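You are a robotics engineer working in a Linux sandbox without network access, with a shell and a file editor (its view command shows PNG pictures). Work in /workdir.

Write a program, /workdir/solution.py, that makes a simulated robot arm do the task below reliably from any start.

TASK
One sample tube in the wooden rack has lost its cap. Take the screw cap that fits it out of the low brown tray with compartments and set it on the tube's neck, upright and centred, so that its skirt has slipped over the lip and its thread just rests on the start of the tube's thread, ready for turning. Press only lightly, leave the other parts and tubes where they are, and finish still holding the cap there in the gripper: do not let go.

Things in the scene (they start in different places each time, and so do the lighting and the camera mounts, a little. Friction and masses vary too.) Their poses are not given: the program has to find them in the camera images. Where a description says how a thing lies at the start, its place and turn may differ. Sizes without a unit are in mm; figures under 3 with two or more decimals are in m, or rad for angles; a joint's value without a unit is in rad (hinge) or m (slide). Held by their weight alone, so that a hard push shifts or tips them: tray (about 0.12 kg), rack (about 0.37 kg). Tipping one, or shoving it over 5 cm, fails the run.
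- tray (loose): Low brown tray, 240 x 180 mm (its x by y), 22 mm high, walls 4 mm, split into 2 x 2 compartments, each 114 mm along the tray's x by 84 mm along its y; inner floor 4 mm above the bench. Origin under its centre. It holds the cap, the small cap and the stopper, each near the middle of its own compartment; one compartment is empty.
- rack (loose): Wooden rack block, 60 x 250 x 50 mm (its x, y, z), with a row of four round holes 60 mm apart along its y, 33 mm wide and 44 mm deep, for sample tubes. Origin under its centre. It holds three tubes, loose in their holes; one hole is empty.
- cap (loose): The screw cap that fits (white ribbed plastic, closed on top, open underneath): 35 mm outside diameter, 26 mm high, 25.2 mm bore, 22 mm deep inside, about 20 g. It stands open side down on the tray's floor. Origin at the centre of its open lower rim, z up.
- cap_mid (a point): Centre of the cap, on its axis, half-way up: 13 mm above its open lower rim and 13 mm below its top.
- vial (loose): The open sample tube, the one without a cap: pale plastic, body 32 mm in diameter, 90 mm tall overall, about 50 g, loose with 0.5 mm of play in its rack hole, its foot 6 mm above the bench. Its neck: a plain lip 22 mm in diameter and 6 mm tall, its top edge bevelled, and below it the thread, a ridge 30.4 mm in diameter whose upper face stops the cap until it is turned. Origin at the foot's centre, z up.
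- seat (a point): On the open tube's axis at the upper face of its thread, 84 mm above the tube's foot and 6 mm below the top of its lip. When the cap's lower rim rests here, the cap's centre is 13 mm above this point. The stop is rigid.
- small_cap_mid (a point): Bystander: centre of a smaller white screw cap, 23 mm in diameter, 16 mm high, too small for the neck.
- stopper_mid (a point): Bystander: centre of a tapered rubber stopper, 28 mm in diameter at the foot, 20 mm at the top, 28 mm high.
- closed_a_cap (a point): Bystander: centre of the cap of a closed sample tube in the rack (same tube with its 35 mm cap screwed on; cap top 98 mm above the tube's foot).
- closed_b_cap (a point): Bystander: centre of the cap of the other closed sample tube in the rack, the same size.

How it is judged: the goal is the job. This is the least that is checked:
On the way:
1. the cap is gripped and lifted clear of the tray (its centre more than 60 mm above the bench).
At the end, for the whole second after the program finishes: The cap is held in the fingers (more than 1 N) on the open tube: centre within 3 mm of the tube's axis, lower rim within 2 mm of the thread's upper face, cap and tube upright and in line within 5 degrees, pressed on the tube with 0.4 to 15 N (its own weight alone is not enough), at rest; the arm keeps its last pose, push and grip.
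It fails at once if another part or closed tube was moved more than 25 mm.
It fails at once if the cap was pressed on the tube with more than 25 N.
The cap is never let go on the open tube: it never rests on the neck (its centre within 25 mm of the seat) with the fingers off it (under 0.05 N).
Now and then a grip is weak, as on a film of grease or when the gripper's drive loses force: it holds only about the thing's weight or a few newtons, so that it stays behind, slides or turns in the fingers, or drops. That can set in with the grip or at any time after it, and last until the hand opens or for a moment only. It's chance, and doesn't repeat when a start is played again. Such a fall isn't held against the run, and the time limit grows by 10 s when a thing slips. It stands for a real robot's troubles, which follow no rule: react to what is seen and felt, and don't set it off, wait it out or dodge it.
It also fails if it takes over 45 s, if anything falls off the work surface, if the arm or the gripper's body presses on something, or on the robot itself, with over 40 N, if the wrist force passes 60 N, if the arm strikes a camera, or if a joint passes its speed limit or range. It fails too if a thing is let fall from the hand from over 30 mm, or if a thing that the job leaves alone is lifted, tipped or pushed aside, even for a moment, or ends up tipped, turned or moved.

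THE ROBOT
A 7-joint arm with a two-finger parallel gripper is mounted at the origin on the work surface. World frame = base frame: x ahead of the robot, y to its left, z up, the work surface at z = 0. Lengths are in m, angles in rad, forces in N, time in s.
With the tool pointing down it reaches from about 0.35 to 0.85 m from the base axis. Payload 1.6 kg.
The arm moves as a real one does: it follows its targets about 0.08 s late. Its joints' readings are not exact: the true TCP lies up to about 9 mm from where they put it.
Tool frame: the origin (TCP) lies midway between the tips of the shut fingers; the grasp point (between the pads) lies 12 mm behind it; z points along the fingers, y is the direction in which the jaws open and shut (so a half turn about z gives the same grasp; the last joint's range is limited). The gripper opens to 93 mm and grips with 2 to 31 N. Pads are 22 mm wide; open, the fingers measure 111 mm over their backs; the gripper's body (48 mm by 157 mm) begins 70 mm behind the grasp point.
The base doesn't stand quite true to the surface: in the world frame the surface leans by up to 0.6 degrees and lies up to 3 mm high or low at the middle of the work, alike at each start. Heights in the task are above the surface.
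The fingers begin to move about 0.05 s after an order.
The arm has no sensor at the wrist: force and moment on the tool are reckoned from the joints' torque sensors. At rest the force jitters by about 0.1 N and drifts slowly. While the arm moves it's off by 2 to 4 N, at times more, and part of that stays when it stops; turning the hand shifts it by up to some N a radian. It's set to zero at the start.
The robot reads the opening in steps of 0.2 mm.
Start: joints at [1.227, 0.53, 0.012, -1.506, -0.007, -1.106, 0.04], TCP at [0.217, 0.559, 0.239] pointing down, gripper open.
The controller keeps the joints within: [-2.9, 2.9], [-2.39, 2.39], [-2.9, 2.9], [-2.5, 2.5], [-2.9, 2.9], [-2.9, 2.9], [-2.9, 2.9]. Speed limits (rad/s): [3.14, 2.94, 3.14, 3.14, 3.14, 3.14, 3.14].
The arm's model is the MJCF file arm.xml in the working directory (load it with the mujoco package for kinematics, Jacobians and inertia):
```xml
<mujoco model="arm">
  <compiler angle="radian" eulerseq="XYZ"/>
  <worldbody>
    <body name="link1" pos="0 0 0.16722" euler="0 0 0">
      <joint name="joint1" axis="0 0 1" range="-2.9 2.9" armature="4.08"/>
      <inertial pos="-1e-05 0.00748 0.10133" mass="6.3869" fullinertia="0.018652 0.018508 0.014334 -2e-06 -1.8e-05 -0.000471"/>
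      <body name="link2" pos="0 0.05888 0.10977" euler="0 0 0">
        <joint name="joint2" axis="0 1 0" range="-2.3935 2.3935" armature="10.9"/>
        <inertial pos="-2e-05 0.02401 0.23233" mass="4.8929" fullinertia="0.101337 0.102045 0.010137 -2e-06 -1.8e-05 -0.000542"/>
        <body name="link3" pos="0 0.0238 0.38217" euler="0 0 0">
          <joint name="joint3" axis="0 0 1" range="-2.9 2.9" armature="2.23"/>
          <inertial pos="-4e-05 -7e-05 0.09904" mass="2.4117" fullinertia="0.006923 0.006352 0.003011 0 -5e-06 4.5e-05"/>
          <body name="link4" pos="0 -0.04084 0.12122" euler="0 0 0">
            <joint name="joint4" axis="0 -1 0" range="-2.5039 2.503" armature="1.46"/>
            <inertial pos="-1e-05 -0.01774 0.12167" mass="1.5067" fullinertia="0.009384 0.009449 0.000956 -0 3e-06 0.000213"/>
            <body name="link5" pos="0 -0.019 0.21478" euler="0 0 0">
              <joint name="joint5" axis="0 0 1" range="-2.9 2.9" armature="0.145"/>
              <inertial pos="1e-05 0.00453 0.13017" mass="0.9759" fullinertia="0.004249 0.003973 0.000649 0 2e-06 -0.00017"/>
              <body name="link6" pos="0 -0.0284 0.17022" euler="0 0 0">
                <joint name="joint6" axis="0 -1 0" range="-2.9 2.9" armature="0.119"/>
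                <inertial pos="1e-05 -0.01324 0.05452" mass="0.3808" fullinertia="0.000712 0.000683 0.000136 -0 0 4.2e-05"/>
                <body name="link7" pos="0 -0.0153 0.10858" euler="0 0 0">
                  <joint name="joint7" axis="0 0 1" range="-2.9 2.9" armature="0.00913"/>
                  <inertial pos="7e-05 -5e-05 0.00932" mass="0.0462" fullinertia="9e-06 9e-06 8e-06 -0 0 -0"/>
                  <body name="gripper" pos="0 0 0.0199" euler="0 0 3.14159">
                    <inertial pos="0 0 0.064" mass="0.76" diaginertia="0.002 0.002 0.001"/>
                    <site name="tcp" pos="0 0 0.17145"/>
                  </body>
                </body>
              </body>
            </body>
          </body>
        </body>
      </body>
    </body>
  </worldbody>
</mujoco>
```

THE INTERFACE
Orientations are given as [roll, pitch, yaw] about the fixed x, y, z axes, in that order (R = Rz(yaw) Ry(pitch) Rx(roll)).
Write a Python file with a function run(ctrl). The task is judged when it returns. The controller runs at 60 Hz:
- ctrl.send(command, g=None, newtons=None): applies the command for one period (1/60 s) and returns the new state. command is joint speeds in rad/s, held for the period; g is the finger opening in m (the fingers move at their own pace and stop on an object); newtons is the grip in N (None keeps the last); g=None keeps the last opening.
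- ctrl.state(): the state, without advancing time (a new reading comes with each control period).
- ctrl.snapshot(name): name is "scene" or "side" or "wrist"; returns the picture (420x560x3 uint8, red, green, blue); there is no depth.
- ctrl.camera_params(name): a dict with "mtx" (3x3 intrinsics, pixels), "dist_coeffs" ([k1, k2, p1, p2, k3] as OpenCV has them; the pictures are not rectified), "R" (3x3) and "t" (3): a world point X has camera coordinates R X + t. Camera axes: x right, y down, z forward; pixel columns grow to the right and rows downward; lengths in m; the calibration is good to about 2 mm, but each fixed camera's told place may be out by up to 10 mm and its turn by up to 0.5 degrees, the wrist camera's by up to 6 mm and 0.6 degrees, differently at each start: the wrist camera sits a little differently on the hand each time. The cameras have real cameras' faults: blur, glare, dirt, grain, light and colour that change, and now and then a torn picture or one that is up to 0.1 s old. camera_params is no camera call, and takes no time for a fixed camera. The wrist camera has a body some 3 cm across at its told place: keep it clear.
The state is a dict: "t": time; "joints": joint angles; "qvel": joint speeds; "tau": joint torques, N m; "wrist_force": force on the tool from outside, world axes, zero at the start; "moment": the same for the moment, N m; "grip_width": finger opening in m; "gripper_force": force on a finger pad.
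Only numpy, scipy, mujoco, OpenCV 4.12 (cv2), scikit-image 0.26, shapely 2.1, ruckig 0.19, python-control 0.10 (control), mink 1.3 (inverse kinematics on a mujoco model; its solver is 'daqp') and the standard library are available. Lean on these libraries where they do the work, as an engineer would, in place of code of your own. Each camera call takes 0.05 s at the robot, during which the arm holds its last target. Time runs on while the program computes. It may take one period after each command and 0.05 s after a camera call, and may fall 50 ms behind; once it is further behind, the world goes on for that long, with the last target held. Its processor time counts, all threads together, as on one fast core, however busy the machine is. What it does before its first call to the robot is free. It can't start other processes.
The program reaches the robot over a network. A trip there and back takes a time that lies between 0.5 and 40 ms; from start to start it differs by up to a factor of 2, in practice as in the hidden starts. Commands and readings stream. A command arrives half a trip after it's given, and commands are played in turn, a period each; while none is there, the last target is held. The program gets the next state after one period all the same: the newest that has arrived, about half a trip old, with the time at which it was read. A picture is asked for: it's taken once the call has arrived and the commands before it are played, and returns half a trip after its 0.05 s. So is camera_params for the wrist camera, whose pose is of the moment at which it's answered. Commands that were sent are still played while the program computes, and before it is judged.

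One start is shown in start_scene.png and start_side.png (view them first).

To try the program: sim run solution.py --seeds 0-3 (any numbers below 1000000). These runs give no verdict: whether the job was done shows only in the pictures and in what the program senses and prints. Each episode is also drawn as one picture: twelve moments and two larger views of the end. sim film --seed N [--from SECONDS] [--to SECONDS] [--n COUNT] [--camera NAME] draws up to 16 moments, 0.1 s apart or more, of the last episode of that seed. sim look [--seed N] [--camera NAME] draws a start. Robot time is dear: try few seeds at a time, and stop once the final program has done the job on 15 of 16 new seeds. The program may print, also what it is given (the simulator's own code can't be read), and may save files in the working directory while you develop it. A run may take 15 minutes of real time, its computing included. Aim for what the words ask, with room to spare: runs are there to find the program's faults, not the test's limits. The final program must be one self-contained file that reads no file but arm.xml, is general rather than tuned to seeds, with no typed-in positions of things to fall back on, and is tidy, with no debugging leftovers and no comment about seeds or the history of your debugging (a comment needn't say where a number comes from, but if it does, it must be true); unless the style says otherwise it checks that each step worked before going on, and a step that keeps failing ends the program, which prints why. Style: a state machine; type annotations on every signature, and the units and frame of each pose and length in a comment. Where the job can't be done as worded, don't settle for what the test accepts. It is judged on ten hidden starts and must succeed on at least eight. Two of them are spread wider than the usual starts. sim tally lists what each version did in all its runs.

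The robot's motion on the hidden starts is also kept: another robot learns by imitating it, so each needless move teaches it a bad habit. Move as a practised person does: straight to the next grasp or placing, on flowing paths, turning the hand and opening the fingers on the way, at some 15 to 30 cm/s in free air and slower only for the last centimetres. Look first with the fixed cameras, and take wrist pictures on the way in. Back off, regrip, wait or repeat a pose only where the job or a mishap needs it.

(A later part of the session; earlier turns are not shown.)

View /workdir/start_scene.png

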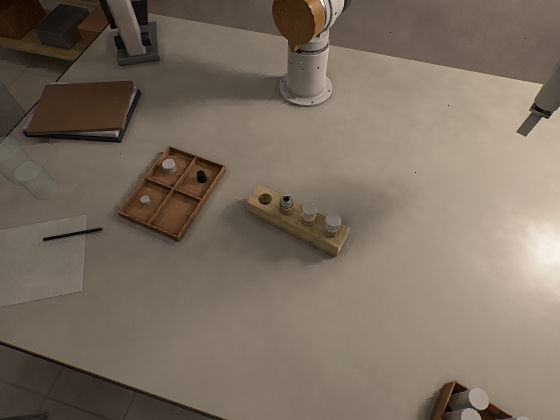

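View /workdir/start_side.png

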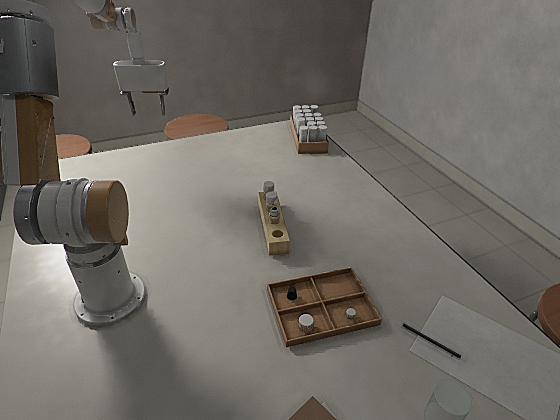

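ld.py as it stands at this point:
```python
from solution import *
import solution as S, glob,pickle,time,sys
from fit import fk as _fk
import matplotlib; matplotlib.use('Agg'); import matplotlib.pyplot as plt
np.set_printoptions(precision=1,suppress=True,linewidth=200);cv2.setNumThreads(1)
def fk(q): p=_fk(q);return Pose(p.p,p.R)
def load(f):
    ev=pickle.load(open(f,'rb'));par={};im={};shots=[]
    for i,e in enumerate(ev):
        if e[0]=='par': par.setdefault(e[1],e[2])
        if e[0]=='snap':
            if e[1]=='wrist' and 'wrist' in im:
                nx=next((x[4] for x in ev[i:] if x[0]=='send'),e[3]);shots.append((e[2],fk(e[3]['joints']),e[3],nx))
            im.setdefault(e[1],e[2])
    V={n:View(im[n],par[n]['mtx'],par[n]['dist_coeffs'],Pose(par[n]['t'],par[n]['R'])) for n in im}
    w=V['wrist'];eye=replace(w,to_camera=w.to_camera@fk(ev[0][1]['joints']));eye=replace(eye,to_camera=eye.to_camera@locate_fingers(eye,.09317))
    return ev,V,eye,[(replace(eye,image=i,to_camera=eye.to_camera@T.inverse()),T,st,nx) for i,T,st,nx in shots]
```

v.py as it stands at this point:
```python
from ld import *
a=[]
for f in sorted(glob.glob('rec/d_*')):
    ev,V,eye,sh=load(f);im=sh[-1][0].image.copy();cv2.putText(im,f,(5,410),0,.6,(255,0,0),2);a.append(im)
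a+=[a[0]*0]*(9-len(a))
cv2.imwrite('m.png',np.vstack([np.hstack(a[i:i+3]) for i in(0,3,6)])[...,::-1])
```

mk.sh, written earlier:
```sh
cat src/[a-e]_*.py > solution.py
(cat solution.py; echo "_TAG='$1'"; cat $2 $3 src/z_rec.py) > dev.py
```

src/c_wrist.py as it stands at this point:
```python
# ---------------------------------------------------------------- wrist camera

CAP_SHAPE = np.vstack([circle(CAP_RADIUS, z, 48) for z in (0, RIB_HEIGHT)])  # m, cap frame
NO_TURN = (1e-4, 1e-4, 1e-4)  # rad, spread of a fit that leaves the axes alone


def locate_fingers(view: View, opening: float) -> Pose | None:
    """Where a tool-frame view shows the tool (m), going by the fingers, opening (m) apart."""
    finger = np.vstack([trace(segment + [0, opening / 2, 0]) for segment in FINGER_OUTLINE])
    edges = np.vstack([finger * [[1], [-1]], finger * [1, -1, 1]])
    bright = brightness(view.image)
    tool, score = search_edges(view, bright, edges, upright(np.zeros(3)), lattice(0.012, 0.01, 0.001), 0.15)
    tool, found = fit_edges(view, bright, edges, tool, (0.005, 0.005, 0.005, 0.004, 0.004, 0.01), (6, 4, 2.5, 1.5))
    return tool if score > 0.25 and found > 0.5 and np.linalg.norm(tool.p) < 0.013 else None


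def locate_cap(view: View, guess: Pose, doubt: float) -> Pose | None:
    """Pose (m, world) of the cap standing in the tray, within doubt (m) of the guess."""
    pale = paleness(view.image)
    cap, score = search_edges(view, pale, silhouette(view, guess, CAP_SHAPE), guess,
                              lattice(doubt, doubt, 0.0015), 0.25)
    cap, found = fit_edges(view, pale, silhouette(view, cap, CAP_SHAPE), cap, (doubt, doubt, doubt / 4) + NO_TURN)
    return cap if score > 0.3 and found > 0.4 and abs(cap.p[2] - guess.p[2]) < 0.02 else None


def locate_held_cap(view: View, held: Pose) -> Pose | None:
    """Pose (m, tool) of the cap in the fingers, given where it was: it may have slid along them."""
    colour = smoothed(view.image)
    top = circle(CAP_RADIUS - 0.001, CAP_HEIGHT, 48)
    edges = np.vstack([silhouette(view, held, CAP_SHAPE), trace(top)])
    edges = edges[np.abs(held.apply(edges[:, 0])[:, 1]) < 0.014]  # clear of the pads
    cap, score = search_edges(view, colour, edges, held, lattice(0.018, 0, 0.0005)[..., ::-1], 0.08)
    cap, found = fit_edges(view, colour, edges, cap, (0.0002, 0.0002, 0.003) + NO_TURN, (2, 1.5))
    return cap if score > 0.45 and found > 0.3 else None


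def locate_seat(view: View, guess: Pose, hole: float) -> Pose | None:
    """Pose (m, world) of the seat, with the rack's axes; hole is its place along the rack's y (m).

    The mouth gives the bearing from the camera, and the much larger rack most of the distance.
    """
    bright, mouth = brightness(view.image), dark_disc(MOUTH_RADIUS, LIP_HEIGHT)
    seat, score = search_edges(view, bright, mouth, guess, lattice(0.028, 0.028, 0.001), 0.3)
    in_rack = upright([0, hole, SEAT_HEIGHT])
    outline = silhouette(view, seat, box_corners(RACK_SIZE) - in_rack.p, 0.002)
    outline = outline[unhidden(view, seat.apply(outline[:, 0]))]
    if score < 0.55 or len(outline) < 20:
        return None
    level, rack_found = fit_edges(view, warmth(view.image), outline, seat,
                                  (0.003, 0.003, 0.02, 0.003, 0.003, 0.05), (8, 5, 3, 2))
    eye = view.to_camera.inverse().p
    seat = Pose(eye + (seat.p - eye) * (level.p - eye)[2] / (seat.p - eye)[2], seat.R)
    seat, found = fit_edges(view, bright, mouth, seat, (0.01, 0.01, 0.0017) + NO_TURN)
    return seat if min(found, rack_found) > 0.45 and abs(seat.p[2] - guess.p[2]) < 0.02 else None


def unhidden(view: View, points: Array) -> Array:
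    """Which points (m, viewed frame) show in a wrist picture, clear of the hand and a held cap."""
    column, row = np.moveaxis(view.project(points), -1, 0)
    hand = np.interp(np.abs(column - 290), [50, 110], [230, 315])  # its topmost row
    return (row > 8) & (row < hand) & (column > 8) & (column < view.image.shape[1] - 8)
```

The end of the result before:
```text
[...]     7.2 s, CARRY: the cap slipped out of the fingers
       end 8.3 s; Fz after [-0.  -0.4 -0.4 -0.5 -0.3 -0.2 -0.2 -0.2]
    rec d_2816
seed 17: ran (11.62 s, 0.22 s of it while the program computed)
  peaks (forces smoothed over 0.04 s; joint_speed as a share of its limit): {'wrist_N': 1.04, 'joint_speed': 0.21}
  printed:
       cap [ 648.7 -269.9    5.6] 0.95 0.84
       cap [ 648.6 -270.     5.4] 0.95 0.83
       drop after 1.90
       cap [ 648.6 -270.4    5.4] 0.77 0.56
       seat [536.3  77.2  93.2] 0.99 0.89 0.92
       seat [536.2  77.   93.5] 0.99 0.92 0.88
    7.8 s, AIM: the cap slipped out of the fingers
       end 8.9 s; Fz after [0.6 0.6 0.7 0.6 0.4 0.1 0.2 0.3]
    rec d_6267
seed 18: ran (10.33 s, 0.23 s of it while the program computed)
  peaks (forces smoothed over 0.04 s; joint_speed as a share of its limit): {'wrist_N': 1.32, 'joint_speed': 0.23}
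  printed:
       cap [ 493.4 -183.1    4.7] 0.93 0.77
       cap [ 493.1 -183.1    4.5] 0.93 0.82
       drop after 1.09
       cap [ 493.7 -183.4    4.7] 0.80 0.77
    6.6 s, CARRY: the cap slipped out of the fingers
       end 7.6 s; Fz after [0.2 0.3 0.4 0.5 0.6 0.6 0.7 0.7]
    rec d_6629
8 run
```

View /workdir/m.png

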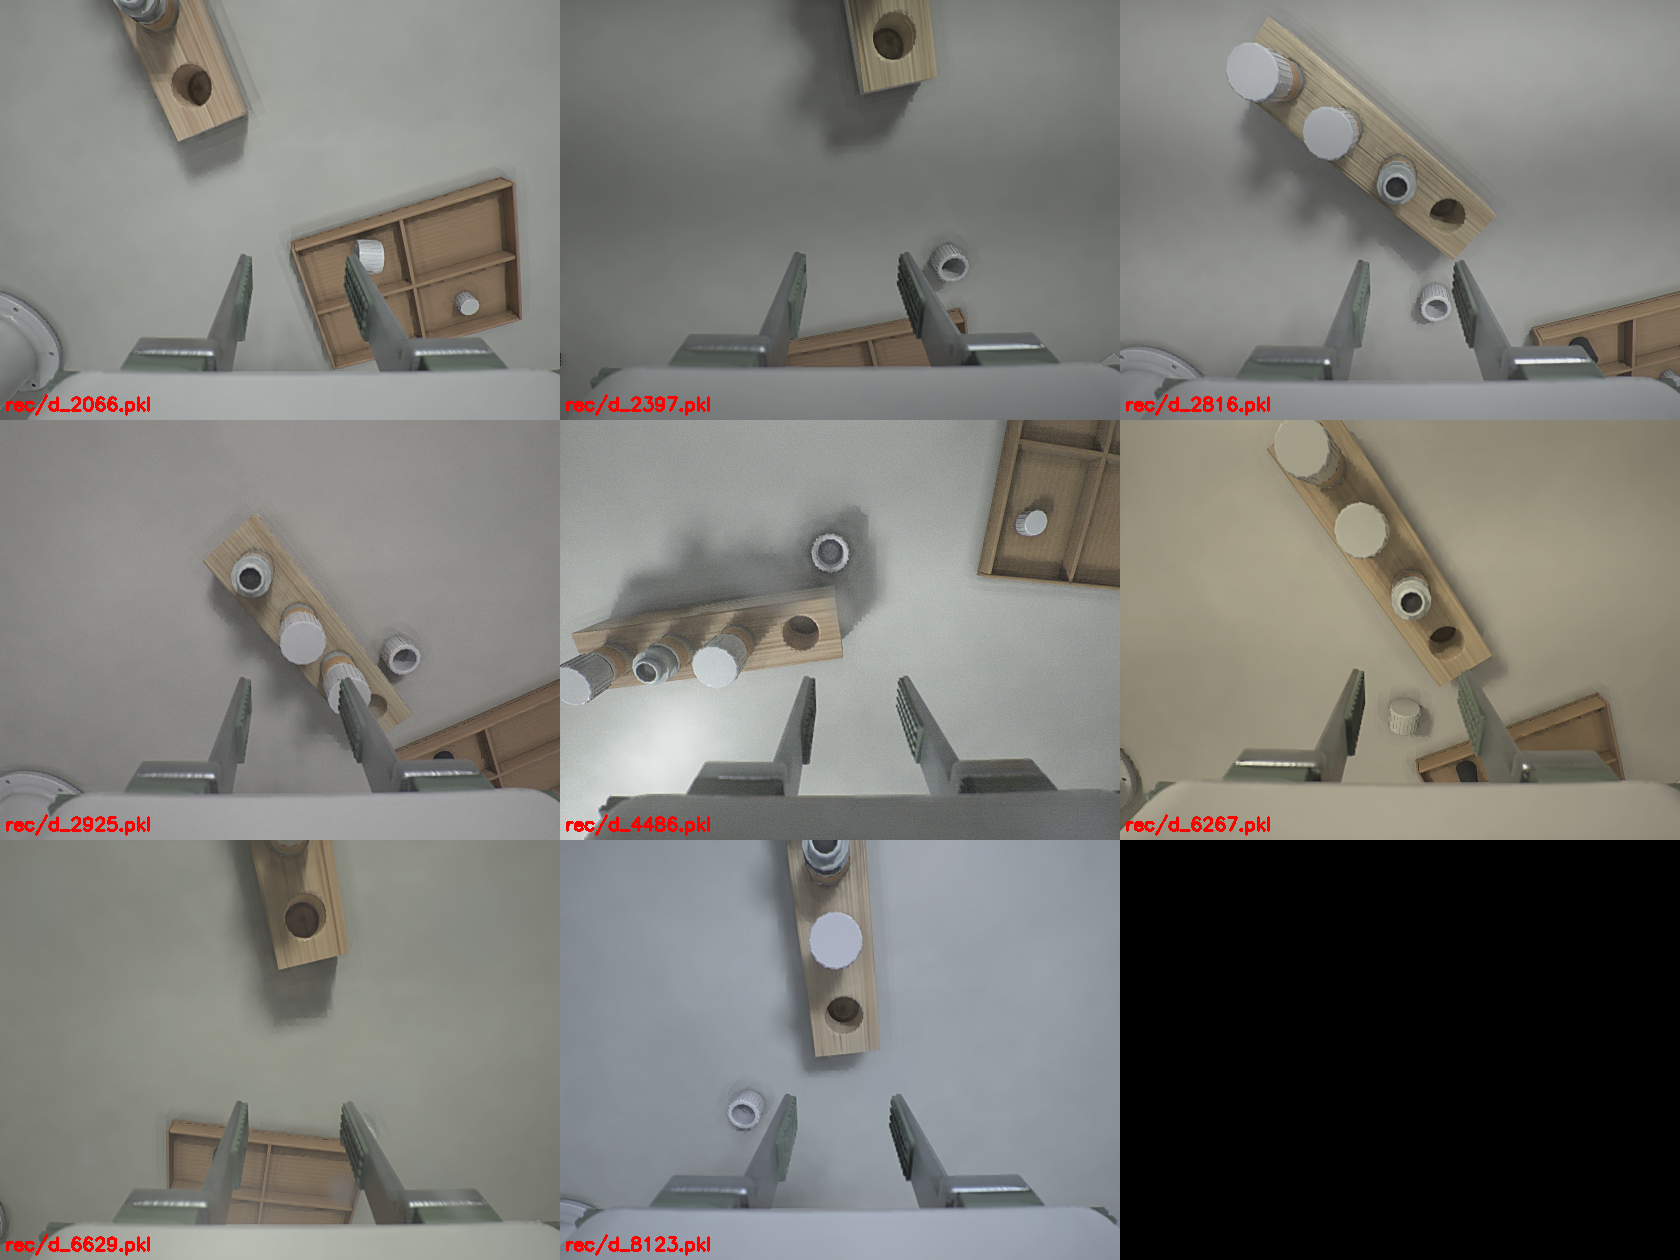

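```bash
cd /workdir; cat >> src/c_wrist.py <<'E'
# ---------------------------------------------------------------- a cap that has been dropped

CAP_MIDDLE = UP * CAP_HEIGHT / 2  # m, cap frame
END_FOR_END = Pose(UP * CAP_HEIGHT, np.diag([1.0, -1.0, -1.0]))  # the cap turned over, m, cap frame


def is_lying(cap: Pose) -> bool:
    return bool(abs(cap.R[2, 2]) < 0.5)


def half_height(cap: Pose) -> float:
    """Height (m) of a resting cap's centre above its support."""
    return CAP_RADIUS if is_lying(cap) else CAP_HEIGHT / 2


def cap_sized_spots(view: View, around: Array, rack: Pose) -> list[Array]:
    """Places on the bench near a point (m, world) where a pale patch is ringed by edges."""
    cell = 0.002  # m
    points = around + lattice(0.24, 0.24, cell)
    pixels = view.project(points + CAP_RADIUS * UP)
    plan = np.log(sample(smoothed(view.image), pixels))
    slopes = np.gradient(plan, axis=(0, 1))
    sides = []
    for x, y, _ in circle(1, 0, 12):
        edge = np.tanh(rise(x * slopes[0], -y * slopes[1]) / 0.04)
        sides.append(np.max([np.roll(edge, (-round(r * x), -round(r * y)), (0, 1)) for r in range(7, 12)], axis=0))
    score = np.sort(sides, axis=0)[:6].mean(0)

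    bright = brightness(view.image)
    pale = ((brownness(view.image) < 0.15) & (bright > 0.45 * np.median(bright))).astype(np.float32)
    tubes = rack.apply(box_corners(np.array([2 * CAP_RADIUS, 2 * (HOLES[-1] + CAP_RADIUS), TUBE_TOP])))
    cv2.fillConvexPoly(pale, cv2.convexHull(view.project(tubes).astype(np.int32)), 0)
    score *= cv2.blur(sample(pale, pixels) * unhidden(view, points + CAP_RADIUS * UP), (13, 13))
    spots = []
    while len(spots) < 4 and score.max() > 0.25:
        i, j = np.unravel_index(score.argmax(), score.shape)
        spots.append(points[i, j])
        cv2.circle(score, (int(j), int(i)), 12, 0, -1)
    return spots


def match_dropped_cap(view: View, spot: Array) -> tuple[Pose, float]:
    """Best pose (m, world) of a cap resting any way up near a spot on its support, and a score 0..1."""
    colour, eye = smoothed(view.image), view.to_camera.inverse().p
    on_side = turn([0, np.pi / 2, 0])
    trials = []
    for axes in [np.eye(3)] + [turn(yaw * UP) @ on_side for yaw in np.arange(0, np.pi, np.pi / 12)]:
        cap = Pose(spot + half_height(Pose(spot, axes)) * UP - axes @ CAP_MIDDLE, axes)
        if cap.inverse().apply(eye)[2] < CAP_HEIGHT / 2:
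            cap = cap @ END_FOR_END  # top towards the camera, until the bore says otherwise
        trials.append(search_edges(view, colour, cap_edges(view, cap), cap, lattice(0.009, 0.009, 0.001), 0.12))
    fits = []
    for cap, _ in trials[:1] + sorted(trials[1:], key=lambda trial: -trial[1])[:3]:
        edges = cap_edges(view, cap)
        cap, found = fit_edges(view, colour, edges, cap, (0.003, 0.003, 0.001, 1e-4, 1e-4, 0.15), (2.5, 2, 2))
        fits.append((cap, found * search_edges(view, colour, edges, cap, np.zeros(3), 0.12)[1]))
    cap, score = max(fits, key=lambda fit: fit[1])
    bore = search_edges(view, brightness(view.image), dark_disc(BORE_RADIUS, CAP_HEIGHT), cap,
                        lattice(0.001, 0.001, 0.001), 0.12)[1]
    print('      ', ' '.join('%.2f' % f[1] for f in fits), 'bore %.2f' % bore)
    return (cap @ END_FOR_END if bore > 0.5 else cap), score


E
python - <<'E'
s=open('/workdir/src/c_wrist.py').read()
s=s.replace('''def locate_held_cap(''','''def cap_edges(view: View, cap: Pose) -> Array:
    """Edge elements (m, cap frame) of the cap's outline and of the brim of its top."""
    return np.vstack([silhouette(view, cap, CAP_SHAPE), trace(circle(CAP_RADIUS - 0.001, CAP_HEIGHT, 48))])


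def locate_held_cap(''').replace('''    top = circle(CAP_RADIUS - 0.001, CAP_HEIGHT, 48)
    edges = np.vstack([silhouette(view, held, CAP_SHAPE), trace(top)])
''','''    edges = cap_edges(view, held)
''')
open('/workdir/src/c_wrist.py','w').write(s)
E
sh mk.sh d src/y_trace.py src/x_drop.py
cat > v.py <<'E'
from ld import *
S.unhidden=lambda v,p:v.project(p)[...,1]<335
fig,ax=plt.subplots(3,4,figsize=(20,15));ax=iter(ax.ravel())
for f in sorted(glob.glob('rec/d_*'))+['rec/b_4486.pkl','rec/b_3829.pkl','rec/b_5744.pkl','rec/b_9469.pkl']:
    ev,V,eye,sh=load(f);v,T=sh[-1 if 'd_' in f or '4486' in f else 2][:2];rack,s0=find_in_box([V['scene'],V['side']],RACK_SIZE,seat_spots);print(f);t=time.process_time()
    sp=cap_sized_spots(v,T.p*[1,1,0]+UP*.003,rack);r=[match_dropped_cap(v,s) for s in sp];a=next(ax);a.imshow(v.image,interpolation='bicubic');print(time.process_time()-t)
    if not r: continue
    c,s=max(r,key=lambda x:x[1]);px=v.project(c.apply(cap_edges(v,c)[:,0]));a.plot(*px.T,'r.',ms=2);m=px.mean(0);a.axis((m[0]-45,m[0]+45,m[1]+45,m[1]-45));a.set_title('%s %.2f %s'%(f,s,c.R[:,2]))
plt.tight_layout();plt.savefig('m.png')
E
python v.py
```

View /workdir/m.png

```text
rec/d_2066.pkl
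       0.32 0.52 0.50 0.37 bore 0.38
       0.30 0.31 0.35 0.32 bore -0.37
       0.29 0.34 0.30 0.26 bore 0.03
       0.31 0.37 0.41 0.30 bore 0.02
0.18585158099999988
rec/d_2397.pkl
       0.65 0.45 0.46 0.41 bore 0.96
       0.36 0.40 0.41 0.35 bore 0.03
       0.26 0.42 0.34 0.33 bore 0.03
       0.26 0.38 0.29 0.35 bore 0.64
0.18524747100000005
rec/d_2816.pkl
       0.67 0.36 0.34 0.40 bore 0.97
       0.26 0.32 0.28 0.29 bore -0.10
       0.46 0.45 0.38 0.40 bore 0.10
       0.32 0.47 0.39 0.46 bore -0.02
0.17980829900000028
rec/d_2925.pkl
       0.60 0.39 0.44 0.38 bore 0.96
       0.38 0.43 0.34 0.38 bore 0.31
       0.38 0.41 0.42 0.31 bore 0.01
       0.25 0.41 0.39 0.38 bore 0.02
0.172219546
rec/d_4486.pkl
       0.76 0.42 0.41 0.37 bore 0.98
       0.37 0.38 0.37 0.38 bore 0.04
       0.41 0.44 0.44 0.39 bore 0.15
       0.30 0.44 0.36 0.34 bore 0.01
0.18216690999999985
rec/d_6267.pkl
       0.26 0.29 0.29 0.23 bore 0.66
       0.30 0.36 0.46 0.36 bore 0.08
       0.19 0.40 0.27 0.28 bore 0.06
       0.35 0.37 0.44 0.40 bore 0.21
0.18194688999999986
rec/d_6629.pkl
       0.25 0.36 0.41 0.40 bore 0.60
       0.28 0.42 0.33 0.29 bore 0.08
       0.18 0.41 0.38 0.30 bore 0.04
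       0.26 0.40 0.34 0.24 bore 0.01
0.19009740299999978
rec/d_8123.pkl
       0.44 0.41 0.41 0.44 bore 0.97
       0.33 0.41 0.45 0.41 bore -0.45
       0.17 0.36 0.34 0.33 bore 0.02
       0.29 0.46 0.52 0.45 bore 0.05
0.19302881400000027
rec/b_4486.pkl
       0.61 0.38 0.36 0.29 bore 0.16
       0.39 0.40 0.35 0.34 bore 0.04
       0.36 0.52 0.40 0.38 bore 0.00
       0.26 0.44 0.39 0.38 bore 0.03
0.18315115100000012
rec/b_3829.pkl
       0.73 0.33 0.28 0.25 bore 0.08
       0.20 0.26 0.25 0.23 bore 0.10
       0.23 0.27 0.30 0.24 bore 0.27
       0.19 0.35 0.33 0.28 bore 0.05
0.1851950209999993
rec/b_5744.pkl
       0.61 0.21 0.28 0.27 bore 0.02
       0.24 0.22 0.20 0.23 bore 0.10
       0.25 0.32 0.29 0.27 bore 0.07
       0.25 0.32 0.33 0.26 bore 0.09
0.16372707300000044
rec/b_9469.pkl
       0.76 0.26 0.21 0.33 bore 0.07
       0.25 0.26 0.26 0.24 bore 0.24
       0.28 0.36 0.31 0.31 bore 0.63
       0.30 0.41 0.34 0.30 bore 0.69
0.17164027699999984
```

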